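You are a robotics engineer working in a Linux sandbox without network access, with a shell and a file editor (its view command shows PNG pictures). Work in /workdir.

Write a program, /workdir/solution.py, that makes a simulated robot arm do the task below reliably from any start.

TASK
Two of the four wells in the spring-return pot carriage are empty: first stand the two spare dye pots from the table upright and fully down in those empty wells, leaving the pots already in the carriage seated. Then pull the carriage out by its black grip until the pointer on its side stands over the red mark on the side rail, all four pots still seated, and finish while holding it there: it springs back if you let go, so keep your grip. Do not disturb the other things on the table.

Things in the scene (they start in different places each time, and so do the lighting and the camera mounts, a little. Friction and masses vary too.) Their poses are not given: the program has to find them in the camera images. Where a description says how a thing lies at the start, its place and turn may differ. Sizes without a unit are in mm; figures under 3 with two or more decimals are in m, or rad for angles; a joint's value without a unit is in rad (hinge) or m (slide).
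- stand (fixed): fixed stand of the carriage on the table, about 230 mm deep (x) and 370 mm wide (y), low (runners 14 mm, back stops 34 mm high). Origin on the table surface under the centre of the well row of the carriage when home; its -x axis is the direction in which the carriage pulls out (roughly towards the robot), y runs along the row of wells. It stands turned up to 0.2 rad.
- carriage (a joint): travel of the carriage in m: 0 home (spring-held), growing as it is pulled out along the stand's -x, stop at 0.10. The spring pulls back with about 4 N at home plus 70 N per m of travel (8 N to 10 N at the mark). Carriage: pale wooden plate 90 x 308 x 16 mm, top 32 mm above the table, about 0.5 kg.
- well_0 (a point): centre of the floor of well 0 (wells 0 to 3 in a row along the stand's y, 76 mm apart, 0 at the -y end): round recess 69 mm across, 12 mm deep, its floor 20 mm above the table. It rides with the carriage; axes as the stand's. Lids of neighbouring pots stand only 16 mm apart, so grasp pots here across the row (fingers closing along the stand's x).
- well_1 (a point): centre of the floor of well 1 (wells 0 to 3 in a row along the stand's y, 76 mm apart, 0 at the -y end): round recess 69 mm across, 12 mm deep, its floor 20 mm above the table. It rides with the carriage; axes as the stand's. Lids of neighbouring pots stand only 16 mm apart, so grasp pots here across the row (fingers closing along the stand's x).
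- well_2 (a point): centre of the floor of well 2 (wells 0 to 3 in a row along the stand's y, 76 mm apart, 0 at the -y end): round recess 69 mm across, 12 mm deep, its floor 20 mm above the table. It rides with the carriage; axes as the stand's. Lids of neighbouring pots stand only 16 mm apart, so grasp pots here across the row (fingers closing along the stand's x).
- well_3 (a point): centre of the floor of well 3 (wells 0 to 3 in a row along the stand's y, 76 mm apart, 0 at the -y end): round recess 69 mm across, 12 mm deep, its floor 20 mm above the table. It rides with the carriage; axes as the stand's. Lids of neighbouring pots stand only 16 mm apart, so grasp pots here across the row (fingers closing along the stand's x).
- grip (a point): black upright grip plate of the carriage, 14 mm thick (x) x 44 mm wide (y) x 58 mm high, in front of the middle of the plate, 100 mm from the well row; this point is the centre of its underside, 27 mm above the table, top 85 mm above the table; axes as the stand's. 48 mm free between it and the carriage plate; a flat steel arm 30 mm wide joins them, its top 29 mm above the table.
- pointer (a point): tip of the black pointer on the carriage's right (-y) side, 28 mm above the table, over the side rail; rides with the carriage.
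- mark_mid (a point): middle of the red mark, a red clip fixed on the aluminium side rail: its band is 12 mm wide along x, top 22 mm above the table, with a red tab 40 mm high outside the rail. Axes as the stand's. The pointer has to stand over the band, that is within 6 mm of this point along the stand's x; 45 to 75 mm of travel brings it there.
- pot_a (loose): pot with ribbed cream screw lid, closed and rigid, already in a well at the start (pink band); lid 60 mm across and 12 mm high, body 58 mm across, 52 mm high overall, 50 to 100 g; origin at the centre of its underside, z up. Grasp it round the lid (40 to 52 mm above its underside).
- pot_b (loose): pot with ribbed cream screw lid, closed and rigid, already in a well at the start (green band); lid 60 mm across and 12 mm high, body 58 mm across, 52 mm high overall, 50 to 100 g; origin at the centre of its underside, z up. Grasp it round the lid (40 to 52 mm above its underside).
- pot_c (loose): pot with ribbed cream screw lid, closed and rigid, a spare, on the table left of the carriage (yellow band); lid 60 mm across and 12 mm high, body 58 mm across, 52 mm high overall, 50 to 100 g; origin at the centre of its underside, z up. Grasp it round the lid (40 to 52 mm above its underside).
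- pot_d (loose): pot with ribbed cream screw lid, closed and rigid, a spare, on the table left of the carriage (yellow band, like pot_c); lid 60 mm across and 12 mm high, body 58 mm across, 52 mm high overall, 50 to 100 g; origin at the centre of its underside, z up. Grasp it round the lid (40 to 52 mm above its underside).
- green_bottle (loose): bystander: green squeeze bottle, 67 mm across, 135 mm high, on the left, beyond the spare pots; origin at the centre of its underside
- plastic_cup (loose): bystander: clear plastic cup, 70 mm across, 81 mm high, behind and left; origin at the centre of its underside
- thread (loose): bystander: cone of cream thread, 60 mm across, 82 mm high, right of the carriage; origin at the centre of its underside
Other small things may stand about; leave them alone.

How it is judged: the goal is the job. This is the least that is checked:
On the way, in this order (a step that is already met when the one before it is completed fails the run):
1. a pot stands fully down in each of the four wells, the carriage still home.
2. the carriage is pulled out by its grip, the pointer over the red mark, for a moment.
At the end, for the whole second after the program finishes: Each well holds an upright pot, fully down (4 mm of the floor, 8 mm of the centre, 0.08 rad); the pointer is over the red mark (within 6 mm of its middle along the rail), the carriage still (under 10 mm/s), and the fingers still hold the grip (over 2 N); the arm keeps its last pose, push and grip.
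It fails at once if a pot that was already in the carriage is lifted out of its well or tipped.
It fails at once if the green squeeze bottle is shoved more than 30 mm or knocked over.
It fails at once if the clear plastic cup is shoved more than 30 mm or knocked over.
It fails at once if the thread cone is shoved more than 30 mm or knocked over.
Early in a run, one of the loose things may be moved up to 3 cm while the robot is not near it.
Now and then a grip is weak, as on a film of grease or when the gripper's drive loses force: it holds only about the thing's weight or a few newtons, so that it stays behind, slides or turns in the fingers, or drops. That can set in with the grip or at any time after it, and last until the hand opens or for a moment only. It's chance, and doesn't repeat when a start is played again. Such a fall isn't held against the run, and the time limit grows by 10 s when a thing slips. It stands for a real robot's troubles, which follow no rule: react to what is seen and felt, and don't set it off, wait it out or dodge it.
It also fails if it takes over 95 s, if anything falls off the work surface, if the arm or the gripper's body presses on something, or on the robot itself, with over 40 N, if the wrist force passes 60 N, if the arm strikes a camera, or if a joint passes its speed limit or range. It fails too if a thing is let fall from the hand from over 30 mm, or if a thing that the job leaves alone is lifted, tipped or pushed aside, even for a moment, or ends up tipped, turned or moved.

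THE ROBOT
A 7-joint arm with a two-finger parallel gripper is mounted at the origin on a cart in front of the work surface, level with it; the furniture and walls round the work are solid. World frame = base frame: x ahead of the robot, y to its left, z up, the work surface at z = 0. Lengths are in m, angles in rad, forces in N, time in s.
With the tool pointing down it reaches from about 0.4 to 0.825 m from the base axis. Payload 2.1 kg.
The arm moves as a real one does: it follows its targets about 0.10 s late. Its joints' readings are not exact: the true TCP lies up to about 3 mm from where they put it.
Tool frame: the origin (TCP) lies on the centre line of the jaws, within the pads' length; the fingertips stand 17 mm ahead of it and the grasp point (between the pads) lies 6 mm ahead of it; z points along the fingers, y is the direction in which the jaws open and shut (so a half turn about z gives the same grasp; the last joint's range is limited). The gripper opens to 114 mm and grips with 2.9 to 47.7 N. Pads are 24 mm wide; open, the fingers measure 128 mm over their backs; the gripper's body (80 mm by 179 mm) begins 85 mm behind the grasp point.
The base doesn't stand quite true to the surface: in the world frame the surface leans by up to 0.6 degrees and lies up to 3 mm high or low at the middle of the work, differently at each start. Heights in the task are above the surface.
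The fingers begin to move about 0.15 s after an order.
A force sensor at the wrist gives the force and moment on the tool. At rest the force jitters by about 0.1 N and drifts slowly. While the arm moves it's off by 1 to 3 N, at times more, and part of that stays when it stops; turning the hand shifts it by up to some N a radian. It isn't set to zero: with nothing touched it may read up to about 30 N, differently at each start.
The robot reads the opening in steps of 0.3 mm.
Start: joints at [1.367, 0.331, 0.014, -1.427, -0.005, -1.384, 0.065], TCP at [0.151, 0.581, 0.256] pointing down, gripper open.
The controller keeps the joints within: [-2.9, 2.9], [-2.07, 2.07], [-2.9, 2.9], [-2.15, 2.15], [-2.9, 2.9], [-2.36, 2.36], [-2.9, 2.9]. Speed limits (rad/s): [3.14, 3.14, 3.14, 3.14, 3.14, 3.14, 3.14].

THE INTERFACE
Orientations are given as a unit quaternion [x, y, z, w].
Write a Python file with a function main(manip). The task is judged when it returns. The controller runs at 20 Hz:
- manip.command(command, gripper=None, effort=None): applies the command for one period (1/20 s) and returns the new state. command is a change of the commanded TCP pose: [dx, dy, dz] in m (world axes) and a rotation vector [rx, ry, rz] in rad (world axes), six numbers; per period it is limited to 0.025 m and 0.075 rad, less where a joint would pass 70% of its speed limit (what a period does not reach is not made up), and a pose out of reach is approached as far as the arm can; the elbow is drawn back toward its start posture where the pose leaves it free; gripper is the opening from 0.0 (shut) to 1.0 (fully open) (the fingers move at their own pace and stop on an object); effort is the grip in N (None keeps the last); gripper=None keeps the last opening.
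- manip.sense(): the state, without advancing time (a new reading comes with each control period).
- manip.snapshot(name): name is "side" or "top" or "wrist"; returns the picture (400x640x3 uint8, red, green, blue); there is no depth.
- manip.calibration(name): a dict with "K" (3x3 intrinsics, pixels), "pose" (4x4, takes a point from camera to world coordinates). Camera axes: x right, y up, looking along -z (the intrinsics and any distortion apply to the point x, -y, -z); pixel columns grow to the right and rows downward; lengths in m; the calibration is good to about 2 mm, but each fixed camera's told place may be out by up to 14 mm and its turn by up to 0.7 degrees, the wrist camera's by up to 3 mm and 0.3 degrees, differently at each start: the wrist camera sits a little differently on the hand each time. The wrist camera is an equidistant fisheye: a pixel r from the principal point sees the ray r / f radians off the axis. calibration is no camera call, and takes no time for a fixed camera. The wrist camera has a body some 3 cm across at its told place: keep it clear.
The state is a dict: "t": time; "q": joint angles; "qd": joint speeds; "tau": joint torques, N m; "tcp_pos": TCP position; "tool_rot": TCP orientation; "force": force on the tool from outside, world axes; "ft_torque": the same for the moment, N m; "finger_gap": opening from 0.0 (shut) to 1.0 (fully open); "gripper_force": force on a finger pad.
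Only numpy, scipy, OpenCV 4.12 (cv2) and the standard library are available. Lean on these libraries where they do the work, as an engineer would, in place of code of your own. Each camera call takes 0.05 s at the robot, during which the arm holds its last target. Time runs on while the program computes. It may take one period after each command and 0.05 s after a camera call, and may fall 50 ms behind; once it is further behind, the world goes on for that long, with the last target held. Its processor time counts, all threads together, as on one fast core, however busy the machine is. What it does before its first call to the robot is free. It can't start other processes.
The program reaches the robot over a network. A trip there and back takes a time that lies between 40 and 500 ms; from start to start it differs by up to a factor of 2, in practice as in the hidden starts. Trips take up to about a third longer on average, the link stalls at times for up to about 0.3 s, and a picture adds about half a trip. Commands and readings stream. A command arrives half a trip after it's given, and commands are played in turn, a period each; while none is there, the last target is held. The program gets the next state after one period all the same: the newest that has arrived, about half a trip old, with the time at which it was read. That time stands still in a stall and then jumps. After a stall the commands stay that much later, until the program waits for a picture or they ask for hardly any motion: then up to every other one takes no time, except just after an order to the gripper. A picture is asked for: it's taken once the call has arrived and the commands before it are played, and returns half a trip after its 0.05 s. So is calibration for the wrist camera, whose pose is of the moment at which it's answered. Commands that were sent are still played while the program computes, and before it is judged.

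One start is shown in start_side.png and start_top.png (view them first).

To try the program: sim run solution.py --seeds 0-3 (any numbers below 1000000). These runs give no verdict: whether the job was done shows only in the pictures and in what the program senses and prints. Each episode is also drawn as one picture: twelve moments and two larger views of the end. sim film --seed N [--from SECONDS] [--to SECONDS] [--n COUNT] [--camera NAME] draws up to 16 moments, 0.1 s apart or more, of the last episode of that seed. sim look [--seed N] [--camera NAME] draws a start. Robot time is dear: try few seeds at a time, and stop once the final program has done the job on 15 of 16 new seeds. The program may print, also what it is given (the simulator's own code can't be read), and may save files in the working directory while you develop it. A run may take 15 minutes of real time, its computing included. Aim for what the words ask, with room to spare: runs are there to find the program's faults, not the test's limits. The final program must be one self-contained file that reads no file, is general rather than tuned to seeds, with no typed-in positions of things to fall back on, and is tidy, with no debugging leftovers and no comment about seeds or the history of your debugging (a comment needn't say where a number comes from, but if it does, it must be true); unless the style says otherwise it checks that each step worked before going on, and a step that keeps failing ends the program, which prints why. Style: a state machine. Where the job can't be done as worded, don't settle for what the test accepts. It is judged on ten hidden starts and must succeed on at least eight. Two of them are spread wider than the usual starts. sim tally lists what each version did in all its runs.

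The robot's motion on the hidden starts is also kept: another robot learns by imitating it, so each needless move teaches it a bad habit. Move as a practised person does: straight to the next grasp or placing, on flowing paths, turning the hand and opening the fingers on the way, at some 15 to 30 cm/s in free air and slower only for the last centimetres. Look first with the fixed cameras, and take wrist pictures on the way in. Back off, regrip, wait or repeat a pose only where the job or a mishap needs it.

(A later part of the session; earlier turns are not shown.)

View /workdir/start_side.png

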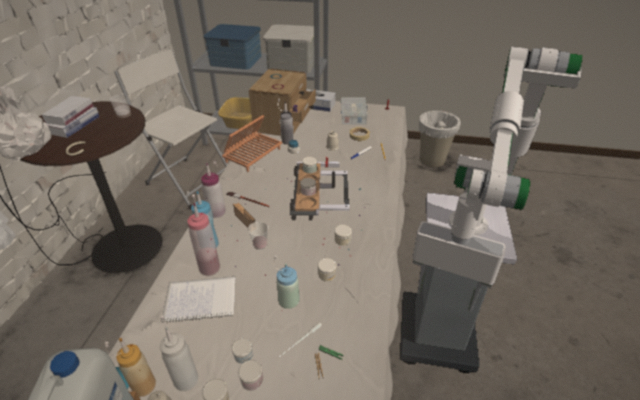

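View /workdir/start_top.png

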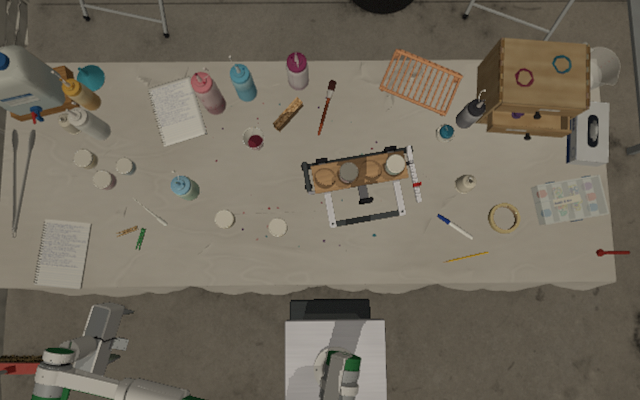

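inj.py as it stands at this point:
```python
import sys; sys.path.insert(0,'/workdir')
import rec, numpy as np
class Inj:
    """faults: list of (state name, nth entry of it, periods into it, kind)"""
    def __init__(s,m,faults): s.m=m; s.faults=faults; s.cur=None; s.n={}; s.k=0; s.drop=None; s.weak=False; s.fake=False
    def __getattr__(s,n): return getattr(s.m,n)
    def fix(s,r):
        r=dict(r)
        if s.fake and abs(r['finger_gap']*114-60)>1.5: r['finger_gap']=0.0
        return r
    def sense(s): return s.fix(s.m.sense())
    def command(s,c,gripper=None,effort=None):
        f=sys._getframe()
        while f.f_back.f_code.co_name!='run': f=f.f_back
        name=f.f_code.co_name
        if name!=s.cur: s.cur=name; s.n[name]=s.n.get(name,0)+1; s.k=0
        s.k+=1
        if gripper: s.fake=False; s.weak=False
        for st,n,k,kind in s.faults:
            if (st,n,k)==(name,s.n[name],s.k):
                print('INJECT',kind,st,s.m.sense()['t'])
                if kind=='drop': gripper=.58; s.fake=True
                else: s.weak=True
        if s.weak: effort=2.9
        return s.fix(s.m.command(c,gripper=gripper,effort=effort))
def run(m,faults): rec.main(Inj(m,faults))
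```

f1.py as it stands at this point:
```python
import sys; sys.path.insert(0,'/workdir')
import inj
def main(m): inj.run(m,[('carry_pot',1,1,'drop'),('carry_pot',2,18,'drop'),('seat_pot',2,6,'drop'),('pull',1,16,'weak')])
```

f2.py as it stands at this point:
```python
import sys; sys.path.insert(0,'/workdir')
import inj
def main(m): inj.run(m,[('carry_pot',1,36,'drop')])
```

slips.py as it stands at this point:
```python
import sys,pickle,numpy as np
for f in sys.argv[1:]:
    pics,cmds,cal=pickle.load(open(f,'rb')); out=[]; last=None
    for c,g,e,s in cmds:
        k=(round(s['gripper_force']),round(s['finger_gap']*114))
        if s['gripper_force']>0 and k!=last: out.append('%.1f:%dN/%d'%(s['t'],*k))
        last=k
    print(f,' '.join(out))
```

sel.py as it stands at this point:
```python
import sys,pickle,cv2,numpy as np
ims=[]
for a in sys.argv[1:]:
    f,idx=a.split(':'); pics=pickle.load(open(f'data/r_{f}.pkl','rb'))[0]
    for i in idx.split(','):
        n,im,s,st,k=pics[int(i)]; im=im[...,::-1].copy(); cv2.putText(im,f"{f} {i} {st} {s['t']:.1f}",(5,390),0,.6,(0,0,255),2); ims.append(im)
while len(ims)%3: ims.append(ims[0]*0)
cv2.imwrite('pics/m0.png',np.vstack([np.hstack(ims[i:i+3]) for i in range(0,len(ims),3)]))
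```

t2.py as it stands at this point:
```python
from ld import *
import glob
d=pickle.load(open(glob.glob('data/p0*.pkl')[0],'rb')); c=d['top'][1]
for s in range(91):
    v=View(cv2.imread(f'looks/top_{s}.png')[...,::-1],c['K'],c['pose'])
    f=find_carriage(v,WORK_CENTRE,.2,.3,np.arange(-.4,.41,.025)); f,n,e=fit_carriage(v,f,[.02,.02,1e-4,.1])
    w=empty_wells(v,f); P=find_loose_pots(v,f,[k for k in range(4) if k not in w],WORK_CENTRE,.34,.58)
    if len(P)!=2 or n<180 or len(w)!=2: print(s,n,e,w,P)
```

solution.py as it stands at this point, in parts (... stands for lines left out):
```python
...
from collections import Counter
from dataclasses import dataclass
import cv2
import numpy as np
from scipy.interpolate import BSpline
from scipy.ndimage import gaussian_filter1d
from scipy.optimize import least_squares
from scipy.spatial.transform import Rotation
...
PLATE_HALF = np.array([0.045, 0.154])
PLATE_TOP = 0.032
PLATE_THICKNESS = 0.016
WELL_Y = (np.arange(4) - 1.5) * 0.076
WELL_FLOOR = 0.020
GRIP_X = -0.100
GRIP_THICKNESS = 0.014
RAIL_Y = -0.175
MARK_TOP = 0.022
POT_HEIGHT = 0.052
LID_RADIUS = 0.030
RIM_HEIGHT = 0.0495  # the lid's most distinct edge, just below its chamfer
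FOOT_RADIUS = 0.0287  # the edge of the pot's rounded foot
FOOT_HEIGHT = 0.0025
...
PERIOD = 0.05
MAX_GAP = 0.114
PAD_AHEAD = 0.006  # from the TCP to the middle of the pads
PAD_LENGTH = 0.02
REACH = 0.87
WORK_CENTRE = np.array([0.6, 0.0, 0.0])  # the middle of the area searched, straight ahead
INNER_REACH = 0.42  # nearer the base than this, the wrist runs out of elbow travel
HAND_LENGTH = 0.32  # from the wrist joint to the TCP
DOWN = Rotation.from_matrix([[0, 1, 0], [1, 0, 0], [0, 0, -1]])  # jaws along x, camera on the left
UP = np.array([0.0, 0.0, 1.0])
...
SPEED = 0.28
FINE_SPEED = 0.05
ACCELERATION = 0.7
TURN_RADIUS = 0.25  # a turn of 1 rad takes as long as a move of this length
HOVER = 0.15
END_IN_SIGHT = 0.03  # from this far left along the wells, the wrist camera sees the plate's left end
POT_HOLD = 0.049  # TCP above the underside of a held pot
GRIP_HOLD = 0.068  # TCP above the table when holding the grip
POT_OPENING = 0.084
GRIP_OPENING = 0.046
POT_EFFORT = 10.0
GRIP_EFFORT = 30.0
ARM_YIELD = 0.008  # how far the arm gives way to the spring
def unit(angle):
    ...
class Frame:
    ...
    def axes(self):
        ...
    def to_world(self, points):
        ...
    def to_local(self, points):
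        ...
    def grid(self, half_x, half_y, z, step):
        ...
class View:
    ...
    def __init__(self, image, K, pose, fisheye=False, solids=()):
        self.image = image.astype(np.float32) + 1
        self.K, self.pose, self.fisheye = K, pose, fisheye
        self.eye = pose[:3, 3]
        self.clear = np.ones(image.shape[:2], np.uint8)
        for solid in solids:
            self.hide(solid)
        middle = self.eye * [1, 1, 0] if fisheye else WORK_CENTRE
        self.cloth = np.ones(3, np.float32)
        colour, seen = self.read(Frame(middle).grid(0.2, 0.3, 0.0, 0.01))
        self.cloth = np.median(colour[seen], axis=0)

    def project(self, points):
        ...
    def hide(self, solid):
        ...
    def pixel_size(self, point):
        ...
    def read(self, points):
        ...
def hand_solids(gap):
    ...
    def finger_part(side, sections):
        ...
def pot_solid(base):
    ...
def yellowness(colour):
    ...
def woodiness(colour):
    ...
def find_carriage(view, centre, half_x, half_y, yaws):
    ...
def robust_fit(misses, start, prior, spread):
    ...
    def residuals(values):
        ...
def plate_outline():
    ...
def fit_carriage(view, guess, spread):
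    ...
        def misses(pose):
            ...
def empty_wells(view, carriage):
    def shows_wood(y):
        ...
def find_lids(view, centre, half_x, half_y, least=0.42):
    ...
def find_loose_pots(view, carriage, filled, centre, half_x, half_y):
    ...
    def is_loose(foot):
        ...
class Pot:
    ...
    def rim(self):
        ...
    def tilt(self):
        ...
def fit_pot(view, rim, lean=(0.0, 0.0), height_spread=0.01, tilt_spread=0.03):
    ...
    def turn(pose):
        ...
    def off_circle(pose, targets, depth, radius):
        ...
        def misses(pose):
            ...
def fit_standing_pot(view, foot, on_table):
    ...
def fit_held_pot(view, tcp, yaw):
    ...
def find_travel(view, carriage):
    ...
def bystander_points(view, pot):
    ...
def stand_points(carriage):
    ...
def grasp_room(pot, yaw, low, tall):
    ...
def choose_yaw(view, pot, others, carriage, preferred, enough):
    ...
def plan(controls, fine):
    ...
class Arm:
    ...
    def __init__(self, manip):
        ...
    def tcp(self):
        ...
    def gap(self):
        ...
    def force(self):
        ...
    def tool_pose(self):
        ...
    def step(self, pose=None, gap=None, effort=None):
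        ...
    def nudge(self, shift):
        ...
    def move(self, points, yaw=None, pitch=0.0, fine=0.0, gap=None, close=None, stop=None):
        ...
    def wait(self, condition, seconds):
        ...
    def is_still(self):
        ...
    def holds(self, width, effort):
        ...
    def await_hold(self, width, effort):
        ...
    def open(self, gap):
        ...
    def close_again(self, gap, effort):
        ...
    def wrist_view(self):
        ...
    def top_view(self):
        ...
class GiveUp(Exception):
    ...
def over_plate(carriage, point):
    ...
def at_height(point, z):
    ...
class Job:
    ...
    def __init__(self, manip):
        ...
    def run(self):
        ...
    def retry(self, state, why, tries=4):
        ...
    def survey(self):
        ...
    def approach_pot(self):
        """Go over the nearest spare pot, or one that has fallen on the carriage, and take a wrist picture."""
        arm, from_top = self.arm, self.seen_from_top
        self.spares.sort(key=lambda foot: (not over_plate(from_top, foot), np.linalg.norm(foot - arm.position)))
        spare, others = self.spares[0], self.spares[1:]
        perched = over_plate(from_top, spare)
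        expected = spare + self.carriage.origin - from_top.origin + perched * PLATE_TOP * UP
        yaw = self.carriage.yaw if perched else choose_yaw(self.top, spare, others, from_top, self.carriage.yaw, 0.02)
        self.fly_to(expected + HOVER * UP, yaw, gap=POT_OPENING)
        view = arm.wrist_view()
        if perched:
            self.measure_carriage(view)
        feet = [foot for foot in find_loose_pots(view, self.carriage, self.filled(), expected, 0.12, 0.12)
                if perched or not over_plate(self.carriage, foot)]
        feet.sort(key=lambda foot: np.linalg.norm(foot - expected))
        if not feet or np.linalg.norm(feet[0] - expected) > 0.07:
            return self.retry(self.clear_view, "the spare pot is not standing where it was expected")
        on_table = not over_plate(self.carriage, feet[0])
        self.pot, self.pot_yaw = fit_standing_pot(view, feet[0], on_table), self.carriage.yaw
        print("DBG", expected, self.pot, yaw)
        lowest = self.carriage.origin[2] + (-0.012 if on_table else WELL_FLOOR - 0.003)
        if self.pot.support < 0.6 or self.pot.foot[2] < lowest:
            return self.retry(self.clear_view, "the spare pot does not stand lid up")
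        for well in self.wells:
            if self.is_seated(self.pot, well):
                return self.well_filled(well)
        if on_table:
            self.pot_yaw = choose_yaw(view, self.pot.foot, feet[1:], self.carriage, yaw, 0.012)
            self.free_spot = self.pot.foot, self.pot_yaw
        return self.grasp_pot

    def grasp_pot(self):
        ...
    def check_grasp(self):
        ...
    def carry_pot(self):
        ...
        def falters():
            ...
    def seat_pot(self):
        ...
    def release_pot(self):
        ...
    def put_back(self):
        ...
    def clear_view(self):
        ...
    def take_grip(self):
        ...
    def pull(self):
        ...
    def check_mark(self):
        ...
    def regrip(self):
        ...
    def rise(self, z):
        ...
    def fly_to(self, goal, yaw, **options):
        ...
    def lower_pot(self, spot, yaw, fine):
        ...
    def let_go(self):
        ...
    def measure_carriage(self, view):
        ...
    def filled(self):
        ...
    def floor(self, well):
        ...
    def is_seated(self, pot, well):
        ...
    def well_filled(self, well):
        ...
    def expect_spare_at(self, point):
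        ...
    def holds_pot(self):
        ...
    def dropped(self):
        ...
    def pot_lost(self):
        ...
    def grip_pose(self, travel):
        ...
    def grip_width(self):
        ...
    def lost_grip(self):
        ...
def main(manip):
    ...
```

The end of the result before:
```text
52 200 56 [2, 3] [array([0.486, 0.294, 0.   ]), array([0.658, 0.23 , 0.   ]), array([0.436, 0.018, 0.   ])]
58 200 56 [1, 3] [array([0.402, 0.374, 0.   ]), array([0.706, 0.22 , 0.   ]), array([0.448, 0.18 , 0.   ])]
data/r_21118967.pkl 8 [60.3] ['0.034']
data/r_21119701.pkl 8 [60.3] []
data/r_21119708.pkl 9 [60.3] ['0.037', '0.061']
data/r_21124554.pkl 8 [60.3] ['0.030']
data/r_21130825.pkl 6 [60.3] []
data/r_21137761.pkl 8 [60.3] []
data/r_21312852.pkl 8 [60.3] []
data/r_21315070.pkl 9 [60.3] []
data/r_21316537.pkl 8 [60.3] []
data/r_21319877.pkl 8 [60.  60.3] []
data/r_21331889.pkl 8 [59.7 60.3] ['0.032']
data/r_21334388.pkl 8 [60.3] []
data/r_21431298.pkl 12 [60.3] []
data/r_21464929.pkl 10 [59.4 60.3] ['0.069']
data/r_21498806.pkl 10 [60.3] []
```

```bash
cd /workdir; mk(){ printf "import sys; sys.path.insert(0,'/workdir')\nimport inj\ndef main(m): inj.run(m,$2)\n" > $1; }
mk f1.py "[('carry_pot',1,18,'weak'),('check_grasp',3,1,'weak'),('carry_pot',3,1,'weak')]"
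(sim run f1.py --seeds 101; sim run f2.py --seeds 100) | grep -v "Frame(" | cut -c1-190
```

```text
seed 101: ran (37.43 s, 0.42 s of it while the program computed)
  peaks (forces smoothed over 0.04 s; joint_speed as a share of its limit): {'wrist_N': 15.44, 'joint_speed': 0.32}
  printed:
      0.0 s  survey
      0.4 s  approach_pot
    DBG [0.326 0.4   0.   ] Pot(foot=array([ 0.3234,  0.4073, -0.0016]), axis=array([ 0.0039, -0.0073,  1.    ]), support=0.9416666666666667) 0.03823054869550174
      2.6 s  grasp_pot
      3.8 s  check_grasp
      4.1 s  carry_pot
    INJECT weak carry_pot 4.975
             the grip on the pot is weak
      5.4 s  put_back
    DBG [-0.7453  0.257  -0.7394] 4.101008379225721 3
      7.8 s  approach_pot
    DBG [0.3234 0.4073 0.    ] Pot(foot=array([ 0.3232,  0.4068, -0.0017]), axis=array([-0.0008,  0.0081,  1.    ]), support=0.9552238805970149) 0.03823054869550174
      9.4 s  grasp_pot
     10.6 s  check_grasp
     11.0 s  carry_pot
    DBG [  0.6906  -0.304  -50.1986] [-0.0109 -0.0013  0.9999] 0.991304347826087 None
     14.0 s  seat_pot
    DBG [ 0.4534 -0.0035  0.205 ] 11.167256369026862 4
     15.8 s  release_pot
    DBG seated? [-0.1502 -0.6013  1.1989] [-0.0091  0.0009  1.    ] 0.9225806451612903
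     16.4 s  approach_pot
    DBG [0.4917 0.4116 0.0006] Pot(foot=array([ 0.4685,  0.3974, -0.0008]), axis=array([-0.0007,  0.0108,  0.9999]), support=0.9924812030075187) 0.05077975355331983
     19.5 s  grasp_pot
     20.7 s  check_grasp
    INJECT weak check_grasp 20.7333
             the grip on the pot is weak
     22.1 s  check_grasp
     22.6 s  carry_pot
    INJECT weak carry_pot 22.6
             the grip on the pot is weak
     22.9 s  put_back
    DBG [1.355  0.6099 0.3412] -0.6140470504004352 3
     24.0 s  approach_pot
    DBG [0.4685 0.3974 0.0006] Pot(foot=array([ 0.4696,  0.3974, -0.0011]), axis=array([-0.0016,  0.0081,  1.    ]), support=0.9389312977099237) 0.05077975355331983
     25.4 s  grasp_pot
     26.6 s  check_grasp
     26.9 s  carry_pot
    DBG [  0.7658   0.1217 -49.1533] [-0.009  -0.0013  1.    ] 0.9385964912280702 None
     30.4 s  seat_pot
    DBG [ 0.0631 -0.7416  0.5689] 4.876939541406235 3
     31.8 s  release_pot
    DBG seated? [-0.6972 -1.0541  1.5393] [-0.0096  0.0014  1.    ] 0.9276315789473685
     32.5 s  take_grip
     34.5 s  pull
     35.8 s  check_mark
    DBG 0.0017726432369839932 0.0010928431422318821 153 0.12413220949460314 0.016080887792848338 0.016368550129114194
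             the pointer is 1.1 mm from the middle of the mark
    Done: four pots seated, and the carriage held with its pointer over the mark.
    /workdir/data/r_21700118.pkl
seed 101 drawn, picture: /workdir/pics/film_23_101.png
1 run
seed 100: ran (38.35 s, 1.63 s of it while the program computed)
  peaks (forces smoothed over 0.04 s; joint_speed as a share of its limit): {'wrist_N': 11.03, 'joint_speed': 0.27}
  printed:
      0.0 s  survey
      0.3 s  approach_pot
    DBG [0.418 0.222 0.   ] Pot(foot=array([ 0.4049,  0.2518, -0.0016]), axis=array([-0.0045, -0.0085,  1.    ]), support=0.8583333333333333) -0.18276163058199724
      3.0 s  grasp_pot
      4.3 s  check_grasp
      4.6 s  carry_pot
    INJECT drop carry_pot 6.3333
             the pot slipped out of the fingers
      6.8 s  approach_pot
             the spare pot is not standing where it was expected
      8.0 s  clear_view
     11.6 s  survey
     11.8 s  approach_pot
    DBG [ 0.5731 -0.0218  0.0323] Pot(foot=array([ 0.5702, -0.0097,  0.0211]), axis=array([ 0.0594, -0.1748,  0.9828]), support=0.7976190476190477) -0.17516150543433537
    DBG seated? [-1.2784  9.7923  0.0779] [ 0.0594 -0.1748  0.9828] 0.7976190476190477
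     15.5 s  grasp_pot
     17.0 s  check_grasp
             the fingers did not close on a lid
     19.8 s  approach_pot
    DBG [ 0.5737 -0.0236  0.033 ] Pot(foot=array([ 0.5634, -0.0186,  0.0246]), axis=array([0.1432, 0.0127, 0.9896]), support=0.8428571428571429) -0.175949689572632
    DBG seated? [-7.6193  2.0309  3.2453] [0.1432 0.0127 0.9896] 0.8428571428571429
     21.2 s  grasp_pot
     22.7 s  check_grasp
             the fingers did not close on a lid
     25.5 s  approach_pot
    DBG [ 0.5733 -0.0248  0.0333] Pot(foot=array([ 0.5707, -0.0111,  0.027 ]), axis=array([ 0.0216, -0.0934,  0.9954]), support=0.8461538461538461) -0.17741078934056415
    DBG seated? [0.1474 9.2056 6.2516] [ 0.0216 -0.0934  0.9954] 0.8461538461538461
     26.9 s  grasp_pot
     28.4 s  check_grasp
             the fingers did not close on a lid
     31.2 s  approach_pot
    DBG [ 0.5728 -0.0244  0.0328] Pot(foot=array([ 0.5618, -0.0227,  0.0234]), axis=array([0.1715, 0.1078, 0.9793]), support=0.825) -0.1756360611928297
    DBG seated? [-9.3578 -2.4704  2.5222] [0.1715 0.1078 0.9793] 0.825
     32.6 s  grasp_pot
     34.1 s  check_grasp
             the fingers did not close on a lid
    Stopped: the fingers did not close on a lid, 4 times.
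    /workdir/data/r_21757432.pkl
seed 100 drawn, picture: /workdir/pics/film_24_100.png
1 run
```

```bash
cd /workdir; python3 slips.py data/r_21757432.pkl; python3 sel.py 21757432:2,3,4,5,6,7; sim tally
```

View /workdir/pics/m0.png

```text
data/r_21757432.pkl 4.6:10N/60 17.1:0N/80 17.2:11N/75 17.2:10N/74 17.3:11N/74 19.8:5N/74 19.9:1N/76 19.9:0N/82 20.0:0N/83 22.8:2N/75 22.9:10N/72 24.0:11N/72 28.6:0N/76 28.6:10N/71 34.3:11N/74 34.3:10N/73 36.9:1N/74
version 1, probe.py: 1 runs, on seeds 0; peak wrist force 0 N, highest fall 0 mm, largest shift of a thing to be left alone 0 mm
version 2, explore.py: 1 runs, on seeds 23; peak wrist force 2 N, highest fall 0 mm, largest shift of a thing to be left alone 0 mm
version 3, rec.py: 17 runs, on seeds 1,3,12,23,41,58,66,76,90,100-103; peak wrist force 54 N, highest fall 1 mm, largest shift of a thing to be left alone 0 mm
version 4, f1.py: 1 runs, on seeds 102; peak wrist force 20 N, highest fall 75 mm, largest shift of a thing to be left alone 0 mm
version 5, f2.py: 2 runs, on seeds 100; peak wrist force 11 N, highest fall 19 mm, largest shift of a thing to be left alone 0 mm
version 6, f3.py: 1 runs, on seeds 103; peak wrist force 12 N, highest fall 53 mm, largest shift of a thing to be left alone 0 mm
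version 7, f1.py: 1 runs, on seeds 101; peak wrist force 15 N, highest fall 0 mm, largest shift of a thing to be left alone 0 mm
The program as it stands hasn't run.
```

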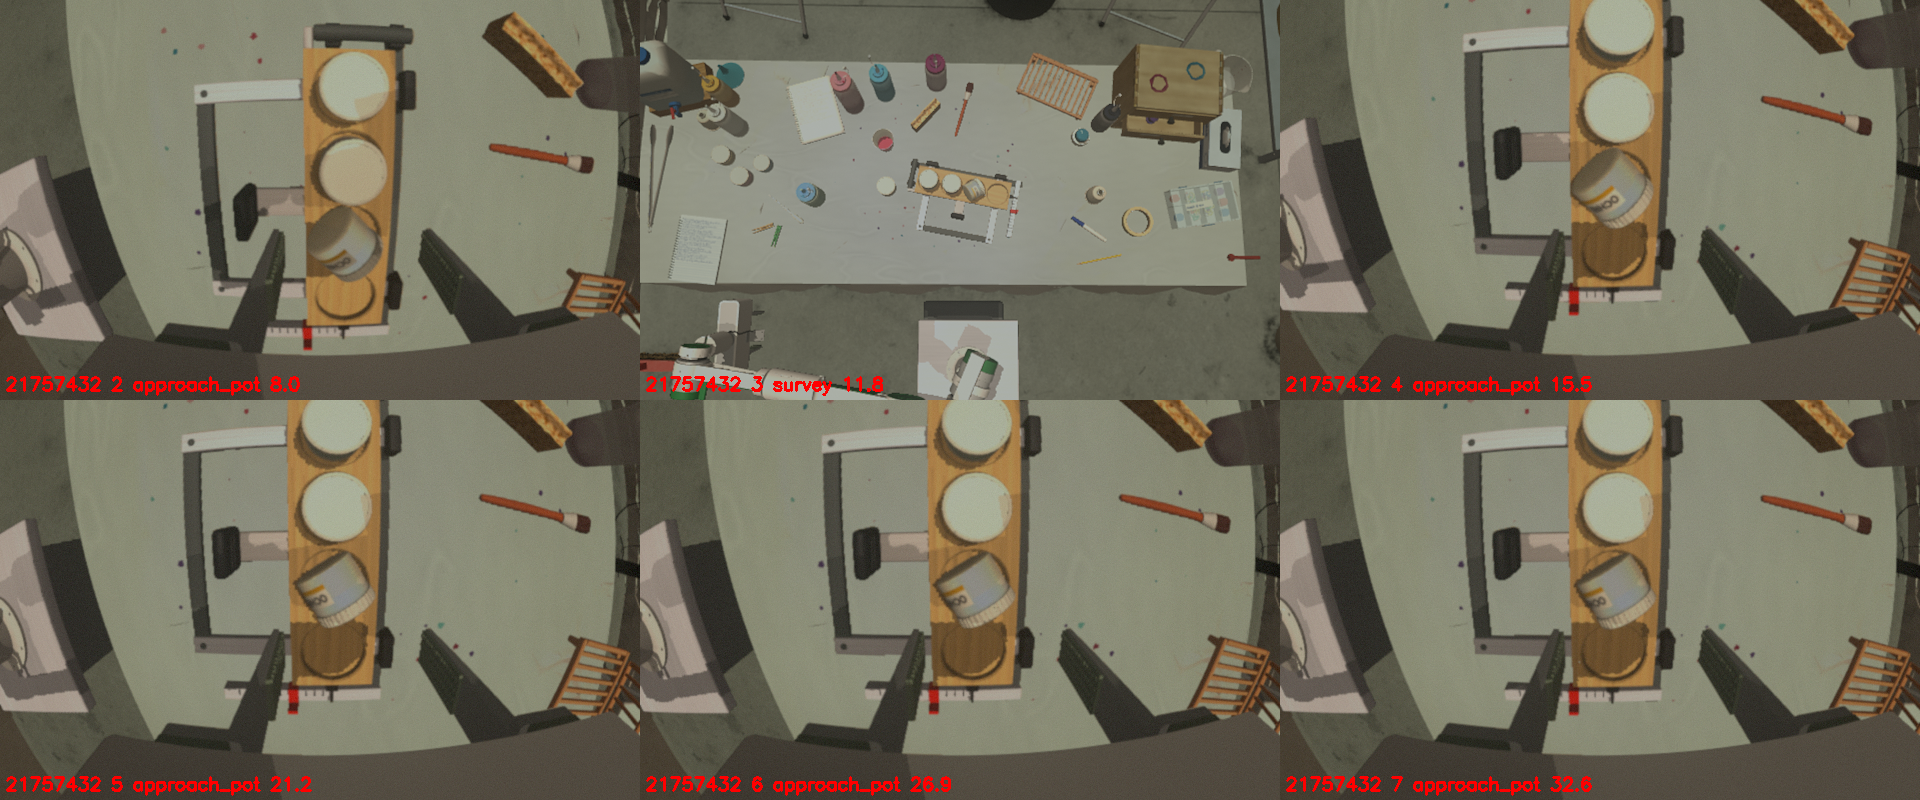

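```bash
cd /workdir; python3 - <<'E'
s=open('solution.py').read()
def sub(a,b):
    global s
    assert s.count(a)==1,a
    s=s.replace(a,b)
sub('''        for well in self.wells:
            if self.is_seated(self.pot, well):
''','''        for well in self.wells:
            if self.is_seated(self.pot, well) and self.pot.support > 0.9:  # it has fallen into a well, beyond doubt
''')
sub("        middle = self.eye * [1, 1, 0] if fisheye else WORK_CENTRE\n","        middle = np.array([WORK_CENTRE[0] - 0.05, self.eye[1], 0.0])\n")
open('dbg_solution.py','w').write(s)
s=''.join(l for l in s.splitlines(True) if 'DBG' not in l)
open('solution.py','w').write(s)
E
python3 t2.py; python3 t7.py data/r_213*.pkl data/r_20847036.pkl| grep -c "NO LID"; awk 'length>120' solution.py; python3 -m pyflakes solution.py 2>&1 | head; cat solution.py | sed -n 1,480p
```

```text
52 200 56 [2, 3] [array([0.486, 0.294, 0.   ]), array([0.658, 0.23 , 0.   ]), array([0.436, 0.018, 0.   ])]
58 200 56 [1, 3] [array([0.402, 0.374, 0.   ]), array([0.706, 0.22 , 0.   ]), array([0.448, 0.18 , 0.   ])]
0
"""Stand two spare dye pots in the carriage's empty wells, then pull the carriage out to the red mark.

The top camera gives the rough layout. A wrist picture on the way in refines each grasp and placing.
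Finger gap, grip force, wrist force and pictures check each step before the next one starts.
"""
from collections import Counter
from dataclasses import dataclass

import cv2
import numpy as np
from scipy.interpolate import BSpline
from scipy.ndimage import gaussian_filter1d
from scipy.optimize import least_squares
from scipy.spatial.transform import Rotation

# The things, in m.
PLATE_HALF = np.array([0.045, 0.154])
PLATE_TOP = 0.032
PLATE_THICKNESS = 0.016
WELL_Y = (np.arange(4) - 1.5) * 0.076
WELL_FLOOR = 0.020
GRIP_X = -0.100
GRIP_THICKNESS = 0.014
RAIL_Y = -0.175
MARK_TOP = 0.022
POT_HEIGHT = 0.052
LID_RADIUS = 0.030
RIM_HEIGHT = 0.0495  # the lid's most distinct edge, just below its chamfer
FOOT_RADIUS = 0.0287  # the edge of the pot's rounded foot
FOOT_HEIGHT = 0.0025

# The robot.
PERIOD = 0.05
MAX_GAP = 0.114
PAD_AHEAD = 0.006  # from the TCP to the middle of the pads
PAD_LENGTH = 0.02
REACH = 0.87
WORK_CENTRE = np.array([0.6, 0.0, 0.0])  # the middle of the area searched, straight ahead
INNER_REACH = 0.42  # nearer the base than this, the wrist runs out of elbow travel
HAND_LENGTH = 0.32  # from the wrist joint to the TCP
DOWN = Rotation.from_matrix([[0, 1, 0], [1, 0, 0], [0, 0, -1]])  # jaws along x, camera on the left
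UP = np.array([0.0, 0.0, 1.0])

# The motion.
SPEED = 0.28
FINE_SPEED = 0.05
ACCELERATION = 0.7
TURN_RADIUS = 0.25  # a turn of 1 rad takes as long as a move of this length
HOVER = 0.15
END_IN_SIGHT = 0.03  # from this far left along the wells, the wrist camera sees the plate's left end
POT_HOLD = 0.049  # TCP above the underside of a held pot
GRIP_HOLD = 0.068  # TCP above the table when holding the grip
POT_OPENING = 0.084
GRIP_OPENING = 0.046
POT_EFFORT = 10.0
GRIP_EFFORT = 30.0
ARM_YIELD = 0.008  # how far the arm gives way to the spring


def unit(angle):
    return np.stack([np.cos(angle), np.sin(angle), np.zeros_like(angle)], axis=-1)


@dataclass
class Frame:
    """A level frame on the table, such as the stand's."""
    origin: np.ndarray
    yaw: float = 0.0

    def axes(self):
        return np.array([unit(self.yaw), unit(self.yaw + np.pi / 2), UP])

    def to_world(self, points):
        return np.asarray(points) @ self.axes() + self.origin

    def to_local(self, points):
        return (points - self.origin) @ self.axes().T

    def grid(self, half_x, half_y, z, step):
        x, y = np.meshgrid(np.arange(-half_x, half_x, step), np.arange(-half_y, half_y, step), indexing="ij")
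        return self.to_world(np.dstack([x, y, np.full_like(x, z)]))


# ---------------------------------------------------------------- seeing

class View:
    """A picture with its camera, to be read at points of the world."""

    def __init__(self, image, K, pose, fisheye=False, solids=()):
        self.image = image.astype(np.float32) + 1
        self.K, self.pose, self.fisheye = K, pose, fisheye
        self.eye = pose[:3, 3]
        self.clear = np.ones(image.shape[:2], np.uint8)
        for solid in solids:
            self.hide(solid)
        middle = np.array([WORK_CENTRE[0] - 0.05, self.eye[1], 0.0])
        self.cloth = np.ones(3, np.float32)
        colour, seen = self.read(Frame(middle).grid(0.2, 0.3, 0.0, 0.01))
        self.cloth = np.median(colour[seen], axis=0)

    def project(self, points):
        ray = (points - self.eye) @ self.pose[:3, :3] * [1, -1, -1]
        xy, depth = ray[..., :2], ray[..., 2:]
        if self.fisheye:
            r = np.linalg.norm(xy, axis=-1, keepdims=True) + 1e-12
            xy = xy * np.arctan2(r, depth) / r
        else:
            xy = xy / depth
        return xy * np.diag(self.K)[:2] + self.K[:2, 2]

    def hide(self, solid):
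        """Leaves out the part of the picture that a convex body covers."""
        outline = cv2.convexHull(np.round(self.project(solid)).astype(np.int32))
        cv2.fillConvexPoly(self.clear, outline, 0)
        cv2.polylines(self.clear, [outline], True, 0, 9)

    def pixel_size(self, point):
        return np.linalg.norm(point - self.eye) / self.K[0, 0]

    def read(self, points):
        """Colours, relative to the table cloth's, at a 2-D array of points, and which of them are in sight."""
        pixels = self.project(points).astype(np.float32)
        colour = cv2.remap(self.image, pixels, None, cv2.INTER_LINEAR, borderMode=cv2.BORDER_REPLICATE)
        return colour / self.cloth, cv2.remap(self.clear, pixels, None, cv2.INTER_NEAREST) > 0


def hand_solids(gap):
    """Convex pieces of the hand as the wrist camera sees it, in the tool frame."""
    def finger_part(side, sections):
        return np.array([[x, side * (gap / 2 + y), z] for half, thick, z in sections
                         for x in (-half, half) for y in (0, thick)])

    parts = [finger_part(side, sections) for side in (-1, 1) for sections in
             (((0.010, 0.005, 0.016), (0.012, 0.013, -0.09)), ((0.014, 0.05, -0.088), (0.014, 0.05, -0.125)))]
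    body = [np.array([[x, y + dy, -0.117] for x in (0.04, -0.04) for dy in (0, 0.02)])
            for y in np.arange(-0.09, 0.08, 0.02)]
    return parts + body


def pot_solid(base):
    ring = base + LID_RADIUS * unit(np.linspace(0, 2 * np.pi, 24))
    return np.vstack([ring, ring + POT_HEIGHT * UP])


def yellowness(colour):
    return (colour[..., 0] + colour[..., 1]) / 2 - colour[..., 2]


def woodiness(colour):
    """Yellowness whatever the shadow: about 0 on cloth, metal and lids."""
    return yellowness(colour) / (colour.mean(axis=-1) + 0.1)


def find_carriage(view, centre, half_x, half_y, yaws):
    """Rough frame of the carriage, by matching its wooden plate within a rectangle round `centre`."""
    step = 0.003
    points = Frame(centre).grid(half_x + 0.1, half_y + 0.19, PLATE_TOP, step)
    colour, seen = view.read(points)
    wood = (seen * (np.clip(woodiness(colour) / 0.25, 0, 1) - 0.4)).astype(np.float32)
    patch = Frame(np.zeros(3)).grid(0.1, 0.19, 0.0, step)
    best_score, best = 0.05, None
    for yaw in yaws:
        local = Frame(np.zeros(3), yaw).to_local(patch)[..., :2]
        plate = (np.abs(local) < PLATE_HALF).all(axis=-1)
        template = 2.0 * plate - (np.abs(local) < PLATE_HALF + 0.02).all(axis=-1)
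        match = cv2.matchTemplate(wood, (template / np.abs(template).sum()).astype(np.float32), cv2.TM_CCORR)
        _, score, _, (j, i) = cv2.minMaxLoc(match)
        if score > best_score:
            best_score, best = score, Frame(points[i, j] - patch[0, 0] - PLATE_TOP * UP, yaw)
    return best


def robust_fit(misses, start, prior, spread):
    """Least squares on misses in pixels, discounting outliers, with a pull toward prior values."""
    def residuals(values):
        miss = misses(values)
        return np.r_[np.sign(miss) * np.sqrt(np.log1p(miss ** 2)), (values - prior) / spread]

    return least_squares(residuals, start, x_scale=spread, ftol=1e-4, max_nfev=25).x


def plate_outline():
    """Points round the plate's top edge and their outward normals, in the carriage's frame."""
    points, normals = [], []
    for axis in (0, 1):
        span = PLATE_HALF[1 - axis] - 0.004
        for normal in (np.eye(3)[axis], -np.eye(3)[axis]):
            for along in np.arange(-span, span, 0.003):
                points.append(normal * PLATE_HALF[axis] + np.eye(3)[1 - axis] * along + UP * PLATE_TOP)
                normals.append(normal)
    return np.array(points), np.array(normals)


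def fit_carriage(view, guess, spread):
    """Fits the plate's outline near a guess whose x, y, z and yaw may be out by about `spread`.

    Returns the frame, and how many edge points agree with it on the long sides and on the ends.
    """
    outline, normals = plate_outline()
    pixel = view.pixel_size(guess.origin)
    pose = start = np.r_[guess.origin, guess.yaw]
    for reach in (0.009, 0.004):
        frame = Frame(pose[:3], pose[3])
        facing = np.sum((frame.to_local(view.eye) - outline) * normals, axis=1) > 0
        model = outline - np.outer(facing, UP) * PLATE_THICKNESS
        offsets = np.arange(-reach - 3 * pixel, reach + 3 * pixel, pixel / 4)
        lines = frame.to_world(model[:, None] + offsets[:, None] * normals[:, None])
        colour, seen = view.read(lines)
        wood = np.clip(woodiness(colour), 0.05, 0.25)
        fall = np.pad((wood[:, :-20] - wood[:, 20:]) * seen[:, :-20] * seen[:, 20:], ((0, 0), (10, 10)))
        slope = -gaussian_filter1d(yellowness(colour), 2, axis=1, order=1)
        at = np.argmax(slope * fall ** 2, axis=1)
        rows = np.flatnonzero(fall[np.arange(len(at)), at] > 0.1)
        sight = lines[rows, at[rows]] - view.eye

        def misses(pose):
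            drop = (pose[2] + model[rows, 2] - view.eye[2]) / sight[:, 2]
            hits = Frame(pose[:3], pose[3]).to_local(view.eye + sight * drop[:, None])
            return np.sum((hits - model[rows]) * normals[rows], axis=1) / pixel

        pose = robust_fit(misses, pose, start, spread)
    good = rows[np.abs(misses(pose)) < 1.5]
    on_ends = np.count_nonzero(normals[good, 1])
    return Frame(pose[:3], pose[3]), len(good) - on_ends, on_ends


def empty_wells(view, carriage):
    def shows_wood(y):
        colour, _ = view.read(Frame(carriage.to_world([0, y, 0])).grid(0.012, 0.012, POT_HEIGHT, 0.003))
        return np.median(woodiness(colour)) > 0.14

    return [well for well, y in enumerate(WELL_Y) if shows_wood(y)]


def find_lids(view, centre, half_x, half_y, least=0.42):
    """Centres of the cream discs of a lid's size at the height of `centre`, the clearest first.

    Edges count by their direction alone, so that a lid in shadow is found as well.
    """
    step = 0.001 if view.fisheye else 0.002
    points = Frame(centre).grid(half_x + 0.04, half_y + 0.04, 0.0, step)
    colour, seen = view.read(points)
    light = cv2.GaussianBlur(np.log(colour + 0.1), (0, 0), 1.0)
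    slope = np.gradient(light, axis=0) + 1j * np.gradient(light, axis=1)
    edges = seen * np.sum(slope ** 2, axis=-1) / (np.sum(np.abs(slope) ** 2, axis=-1) + 0.0004)
    span = np.arange(-round(0.036 / step), round(0.036 / step) + 1) * step
    offset = np.add.outer(span, 1j * span)
    ring = np.exp(-0.5 * ((np.abs(offset) - 0.029) / 0.0015) ** 2)
    kernel = ring / ring.sum() * np.exp(2j * np.angle(offset))
    score = sum(cv2.filter2D(part(edges).astype(np.float32), -1, part(kernel), borderType=cv2.BORDER_CONSTANT)
                for part in (np.real, np.imag))
    brightness = colour.mean(axis=-1)
    cream = (np.ptp(colour, axis=-1) < 0.2 * brightness) & (brightness > 0.3)
    disc = np.abs(offset) < 0.024
    score *= cv2.filter2D(cream.astype(np.float32), -1, disc / disc.sum()) > 0.75
    lids = []
    while True:
        _, best, _, (j, i) = cv2.minMaxLoc(score)
        if best < least:
            return lids
        lids.append(points[i, j])
        cv2.circle(score, (j, i), round(0.05 / step), 0, -1)


def find_loose_pots(view, carriage, filled, centre, half_x, half_y):
    """Rough feet of the lid-up pots within reach, but for those in the `filled` wells.

    The thread cone right of the carriage and the bottle can look like lids, and are left out.
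    """
    def is_loose(foot):
        local = carriage.to_local(foot)
        if np.hypot(*foot[:2]) > REACH or local[1] < RAIL_Y - 0.02:
            return False
        if any(np.hypot(local[0], local[1] - WELL_Y[well]) < 0.03 for well in filled):
            return False
        bottle = bystander_points(view, foot)[1]
        return not (np.linalg.norm((bottle - foot)[:, :2], axis=1) < LID_RADIUS).any()

    feet = [lid - RIM_HEIGHT * UP for lid in find_lids(view, centre + RIM_HEIGHT * UP, half_x, half_y)]
    return [foot for foot in feet if is_loose(foot)]


@dataclass
class Pot:
    foot: np.ndarray  # centre of its underside
    axis: np.ndarray
    support: float = 0.0  # share of its outline in sight along which the picture has an edge

    @property
    def rim(self):
        return self.foot + RIM_HEIGHT * self.axis

    @property
    def tilt(self):
        return np.arccos(min(self.axis[2], 1.0))


def fit_pot(view, rim, lean=(0.0, 0.0), height_spread=0.01, tilt_spread=0.03):
    """Fits the lid's rim and the near edge of the foot, given the rim's rough centre and turn about x and y."""
    spokes = unit(np.linspace(0, 2 * np.pi, 120, endpoint=False))
    pixel = view.pixel_size(rim)
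    on_rim = np.arange(2 * len(spokes)) < len(spokes)
    radius = np.where(on_rim, LID_RADIUS, FOOT_RADIUS)
    depth = np.where(on_rim, 0.0, FOOT_HEIGHT - RIM_HEIGHT)
    spokes = np.vstack([spokes, spokes])

    def turn(pose):
        return Rotation.from_rotvec([pose[3], pose[4], 0.0])

    def off_circle(pose, targets, depth, radius):
        """How far outside its circle the line of sight to each target passes."""
        eye, sight = turn(pose).apply(view.eye - pose[:3], True), turn(pose).apply(targets - view.eye, True)
        hits = eye + sight * ((depth - eye[2]) / sight[:, 2])[:, None]
        return np.linalg.norm(hits[:, :2], axis=1) - radius

    pose = start = np.r_[rim, lean]
    for reach in (0.005, 0.003, 0.002):
        offsets = np.arange(-reach, reach, pixel / 4)
        local = (radius[:, None] + offsets)[..., None] * spokes[:, None] + depth[:, None, None] * UP
        lines = local @ turn(pose).as_matrix().T + pose[:3]
        colour, seen = view.read(lines)
        slope = np.linalg.norm(gaussian_filter1d(np.log(colour + 0.2), 2, axis=1, order=1), axis=-1)
        at = np.argmax(slope * np.exp(-(offsets / reach) ** 2), axis=1)
        shows = on_rim | (off_circle(pose, lines[:, len(offsets) // 2], 0.0, LID_RADIUS) > 0.006)
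        rows = np.flatnonzero(shows & seen.all(axis=1))
        edges = lines[rows, at[rows]]

        def misses(pose):
            return off_circle(pose, edges, depth[rows], radius[rows]) / pixel

        pose = robust_fit(misses, pose, start, np.array([0.01, 0.01, height_spread, tilt_spread, tilt_spread]))
    supported = (np.abs(misses(pose)) < 1.0) & (slope[rows, at[rows]] > 0.008)
    axis = turn(pose).apply(UP)
    return Pot(pose[:3] - RIM_HEIGHT * axis, axis, np.count_nonzero(supported) / max(len(rows), 50))


def fit_standing_pot(view, foot, on_table):
    """The pot whose lid is seen over `foot`: level on the table, or else perched on something and maybe leaning."""
    rim = foot + RIM_HEIGHT * UP
    best = fit_pot(view, rim, height_spread=0.0007 if on_table else 0.01, tilt_spread=0.01)
    if best.support < 0.8 or not on_table:
        for height in (0.01, 0.025, 0.04, 0.07):
            raised = rim + (view.eye - rim) * (height - foot[2]) / (view.eye - rim)[2]
            for lean in ((0, 0), (0.2, 0), (-0.2, 0), (0, 0.2), (0, -0.2)):
                pot = fit_pot(view, raised, lean, tilt_spread=0.1)
                best = pot if pot.support > best.support + 0.03 else best
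    return best


def fit_held_pot(view, tcp, yaw):
    """The pot between the fingers; if it is not where it was grasped, it may have slid or turned about the jaws."""
    jaws = unit(yaw)
    rim = tcp + (RIM_HEIGHT - POT_HOLD) * UP
    lids = find_lids(view, rim, 0.005, 0.012, least=0.1)
    best = fit_pot(view, lids[0] if lids else rim)
    if best.support < 0.8:
        for slide in (-0.012, -0.005, 0.004):
            for angle in (-0.4, -0.2, 0.0, 0.2, 0.4):
                pot = fit_pot(view, rim + slide * UP, angle * jaws[:2], tilt_spread=0.1)
                best = pot if pot.support > best.support + 0.03 else best
    return best


def find_travel(view, carriage):
    """How far the carriage has to go for its pointer, on the line of the wells, to reach the red band."""
    local = Frame(np.array([-0.06, RAIL_Y, 0.0])).grid(0.04, 0.006, MARK_TOP, 0.0005)
    colour, seen = view.read(carriage.to_world(local))
    red = (colour[..., 0] - colour[..., 1]).mean(axis=1)
    weight = np.clip(red - 0.35 * red.max(), 0, None)
    x = local[:, 0, 0]
    if red.max() < 0.25 or not 0.009 < np.ptp(x[weight > 0]) < 0.02 or not seen[weight > 0].all():
        return None
    return -np.average(x, weights=weight)


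def bystander_points(view, pot):
    """Points round a pot that show the red dye in the cup, and those that show the green bottle or its cap."""
    points = Frame(pot).grid(0.16, 0.16, 0.02, 0.003)
    colour, seen = view.read(points)
    red, green, blue = np.moveaxis(colour, -1, 0)
    masks = ((red > 1.15 * green) & (blue > 0.9 * green), (green > 1.15 * red) & (green > 0.3))
    return [points[cv2.morphologyEx((mask & seen).astype(np.uint8), cv2.MORPH_OPEN, np.ones((5, 5))) > 0]
            for mask in masks]


def stand_points(carriage):
    """Points over the parts of the stand and carriage that reach up to the fingertips."""
    bed = Frame(np.array([0.008, 0.0, 0.0])).grid(0.055, 0.185, 0.0, 0.005)
    grip = Frame(np.array([GRIP_X, 0.0, 0.0])).grid(0.008, 0.025, 0.0, 0.005)
    return carriage.to_world(np.vstack([bed.reshape(-1, 3), grip.reshape(-1, 3)]))


def grasp_room(pot, yaw, low, tall):
    """Room left round the open hand at a pot: `low` points can meet the fingers, `tall` ones the body too."""
    room = np.inf
    for points, half in ((low, (POT_OPENING / 2 + 0.012, 0.012)), (tall, (0.09, 0.04))):
        if len(points):
            outside = np.maximum(np.abs(Frame(pot, yaw).to_local(points)[:, :2]) - half, 0)
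            room = min(room, np.linalg.norm(outside, axis=1).min())
    return room


def choose_yaw(view, pot, others, carriage, preferred, enough):
    """The turn of the hand that leaves it `enough` room, as near to the preferred one as may be."""
    dye, tall = bystander_points(view, pot)
    cup = dye[::4, None] + 0.012 * unit(np.linspace(0, 2 * np.pi, 8))
    low = np.vstack([cup.reshape(-1, 3), tall, stand_points(carriage)] + [pot_solid(other) for other in others])
    yaws = preferred + np.arange(-14, 15) * 0.1
    yaws = yaws[np.abs(yaws) < 1.5]
    return max(yaws, key=lambda yaw: min(grasp_room(pot, yaw, low, tall), enough) - 0.015 * abs(yaw - preferred))


# ---------------------------------------------------------------- moving

def plan(controls, fine):
    """Poses, one a period, along a smooth curve through a polygon of (x, y, z, yaw, pitch) control points.

    The last `fine` metres are taken slowly.
    """
    scale = np.array([1, 1, 1, TURN_RADIUS, TURN_RADIUS])
    controls = np.array(controls) * scale
    degree = min(2, len(controls) - 1)
    knots = np.r_[np.zeros(degree), np.linspace(0, 1, len(controls) - degree + 1), np.ones(degree)]
    curve = BSpline(knots, controls, degree)(np.linspace(0, 1, 400))
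    arc = np.r_[0, np.cumsum(np.linalg.norm(np.diff(curve, axis=0), axis=1) + 1e-9)]
    s, ds = np.linspace(0, arc[-1], 200, retstep=True)
    path = np.column_stack([np.interp(s, arc, column) for column in curve.T])
    bend = np.linalg.norm(np.gradient(np.gradient(path, ds, axis=0), ds, axis=0), axis=1)
    limit = np.minimum(SPEED ** 2, 1.5 * ACCELERATION / (bend + 1e-6))
    limit[s > s[-1] - fine] = FINE_SPEED ** 2
    limit[[0, -1]] = 0
    speed = np.sqrt(np.min(limit + 2 * ACCELERATION * np.abs(s[:, None] - s), axis=1))
    time = np.r_[0, np.cumsum(2 * ds / (speed[1:] + speed[:-1]))]
    progress = np.interp(np.arange(-5, time[-1] / PERIOD + 6) * PERIOD, time, s)
    progress = np.convolve(progress, np.ones(6) / 6, mode="valid")
    return np.column_stack([np.interp(progress, s, column) for column in path.T]) / scale


class Arm:
    """Streams smooth moves to the robot and keeps track of the pose it was told."""

    def __init__(self, manip):
        self.manip = manip
        self.state = manip.sense()
        self.position = np.array(self.state["tcp_pos"])
        self.rotation = Rotation.from_quat(self.state["tool_rot"])
        self.yaw, self.pitch = (self.rotation * DOWN.inv()).as_euler("ZYX")[:2]
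        self.sag = np.zeros(3)  # measured minus told position, at the last stop
        wrist = manip.calibration("wrist")
        self.wrist_K = wrist["K"]
        self.mount = np.linalg.inv(self.tool_pose()) @ wrist["pose"]

    @property
    def tcp(self):
        return np.array(self.state["tcp_pos"])

    @property
    def gap(self):
        return self.state["finger_gap"] * MAX_GAP

    @property
    def force(self):
        return np.array(self.state["force"])

    def tool_pose(self):
        pose = np.eye(4)
        pose[:3, :3] = Rotation.from_quat(self.state["tool_rot"]).as_matrix()
        pose[:3, 3] = self.tcp
        return pose

    def step(self, pose=None, gap=None, effort=None):
        """One period: go to a pose (x, y, z, yaw, pitch) or stay, and give the fingers any order."""
        command = np.zeros(6)
        if pose is not None:
            rotation = Rotation.from_euler("ZY", pose[3:]) * DOWN
            command = np.r_[pose[:3] - self.position, (rotation * self.rotation.inv()).as_rotvec()]
            self.position, self.rotation, (self.yaw, self.pitch) = pose[:3], rotation, pose[3:]
        self.state = self.manip.command(command, gripper=None if gap is None else gap / MAX_GAP, effort=effort)

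    def nudge(self, shift):
```

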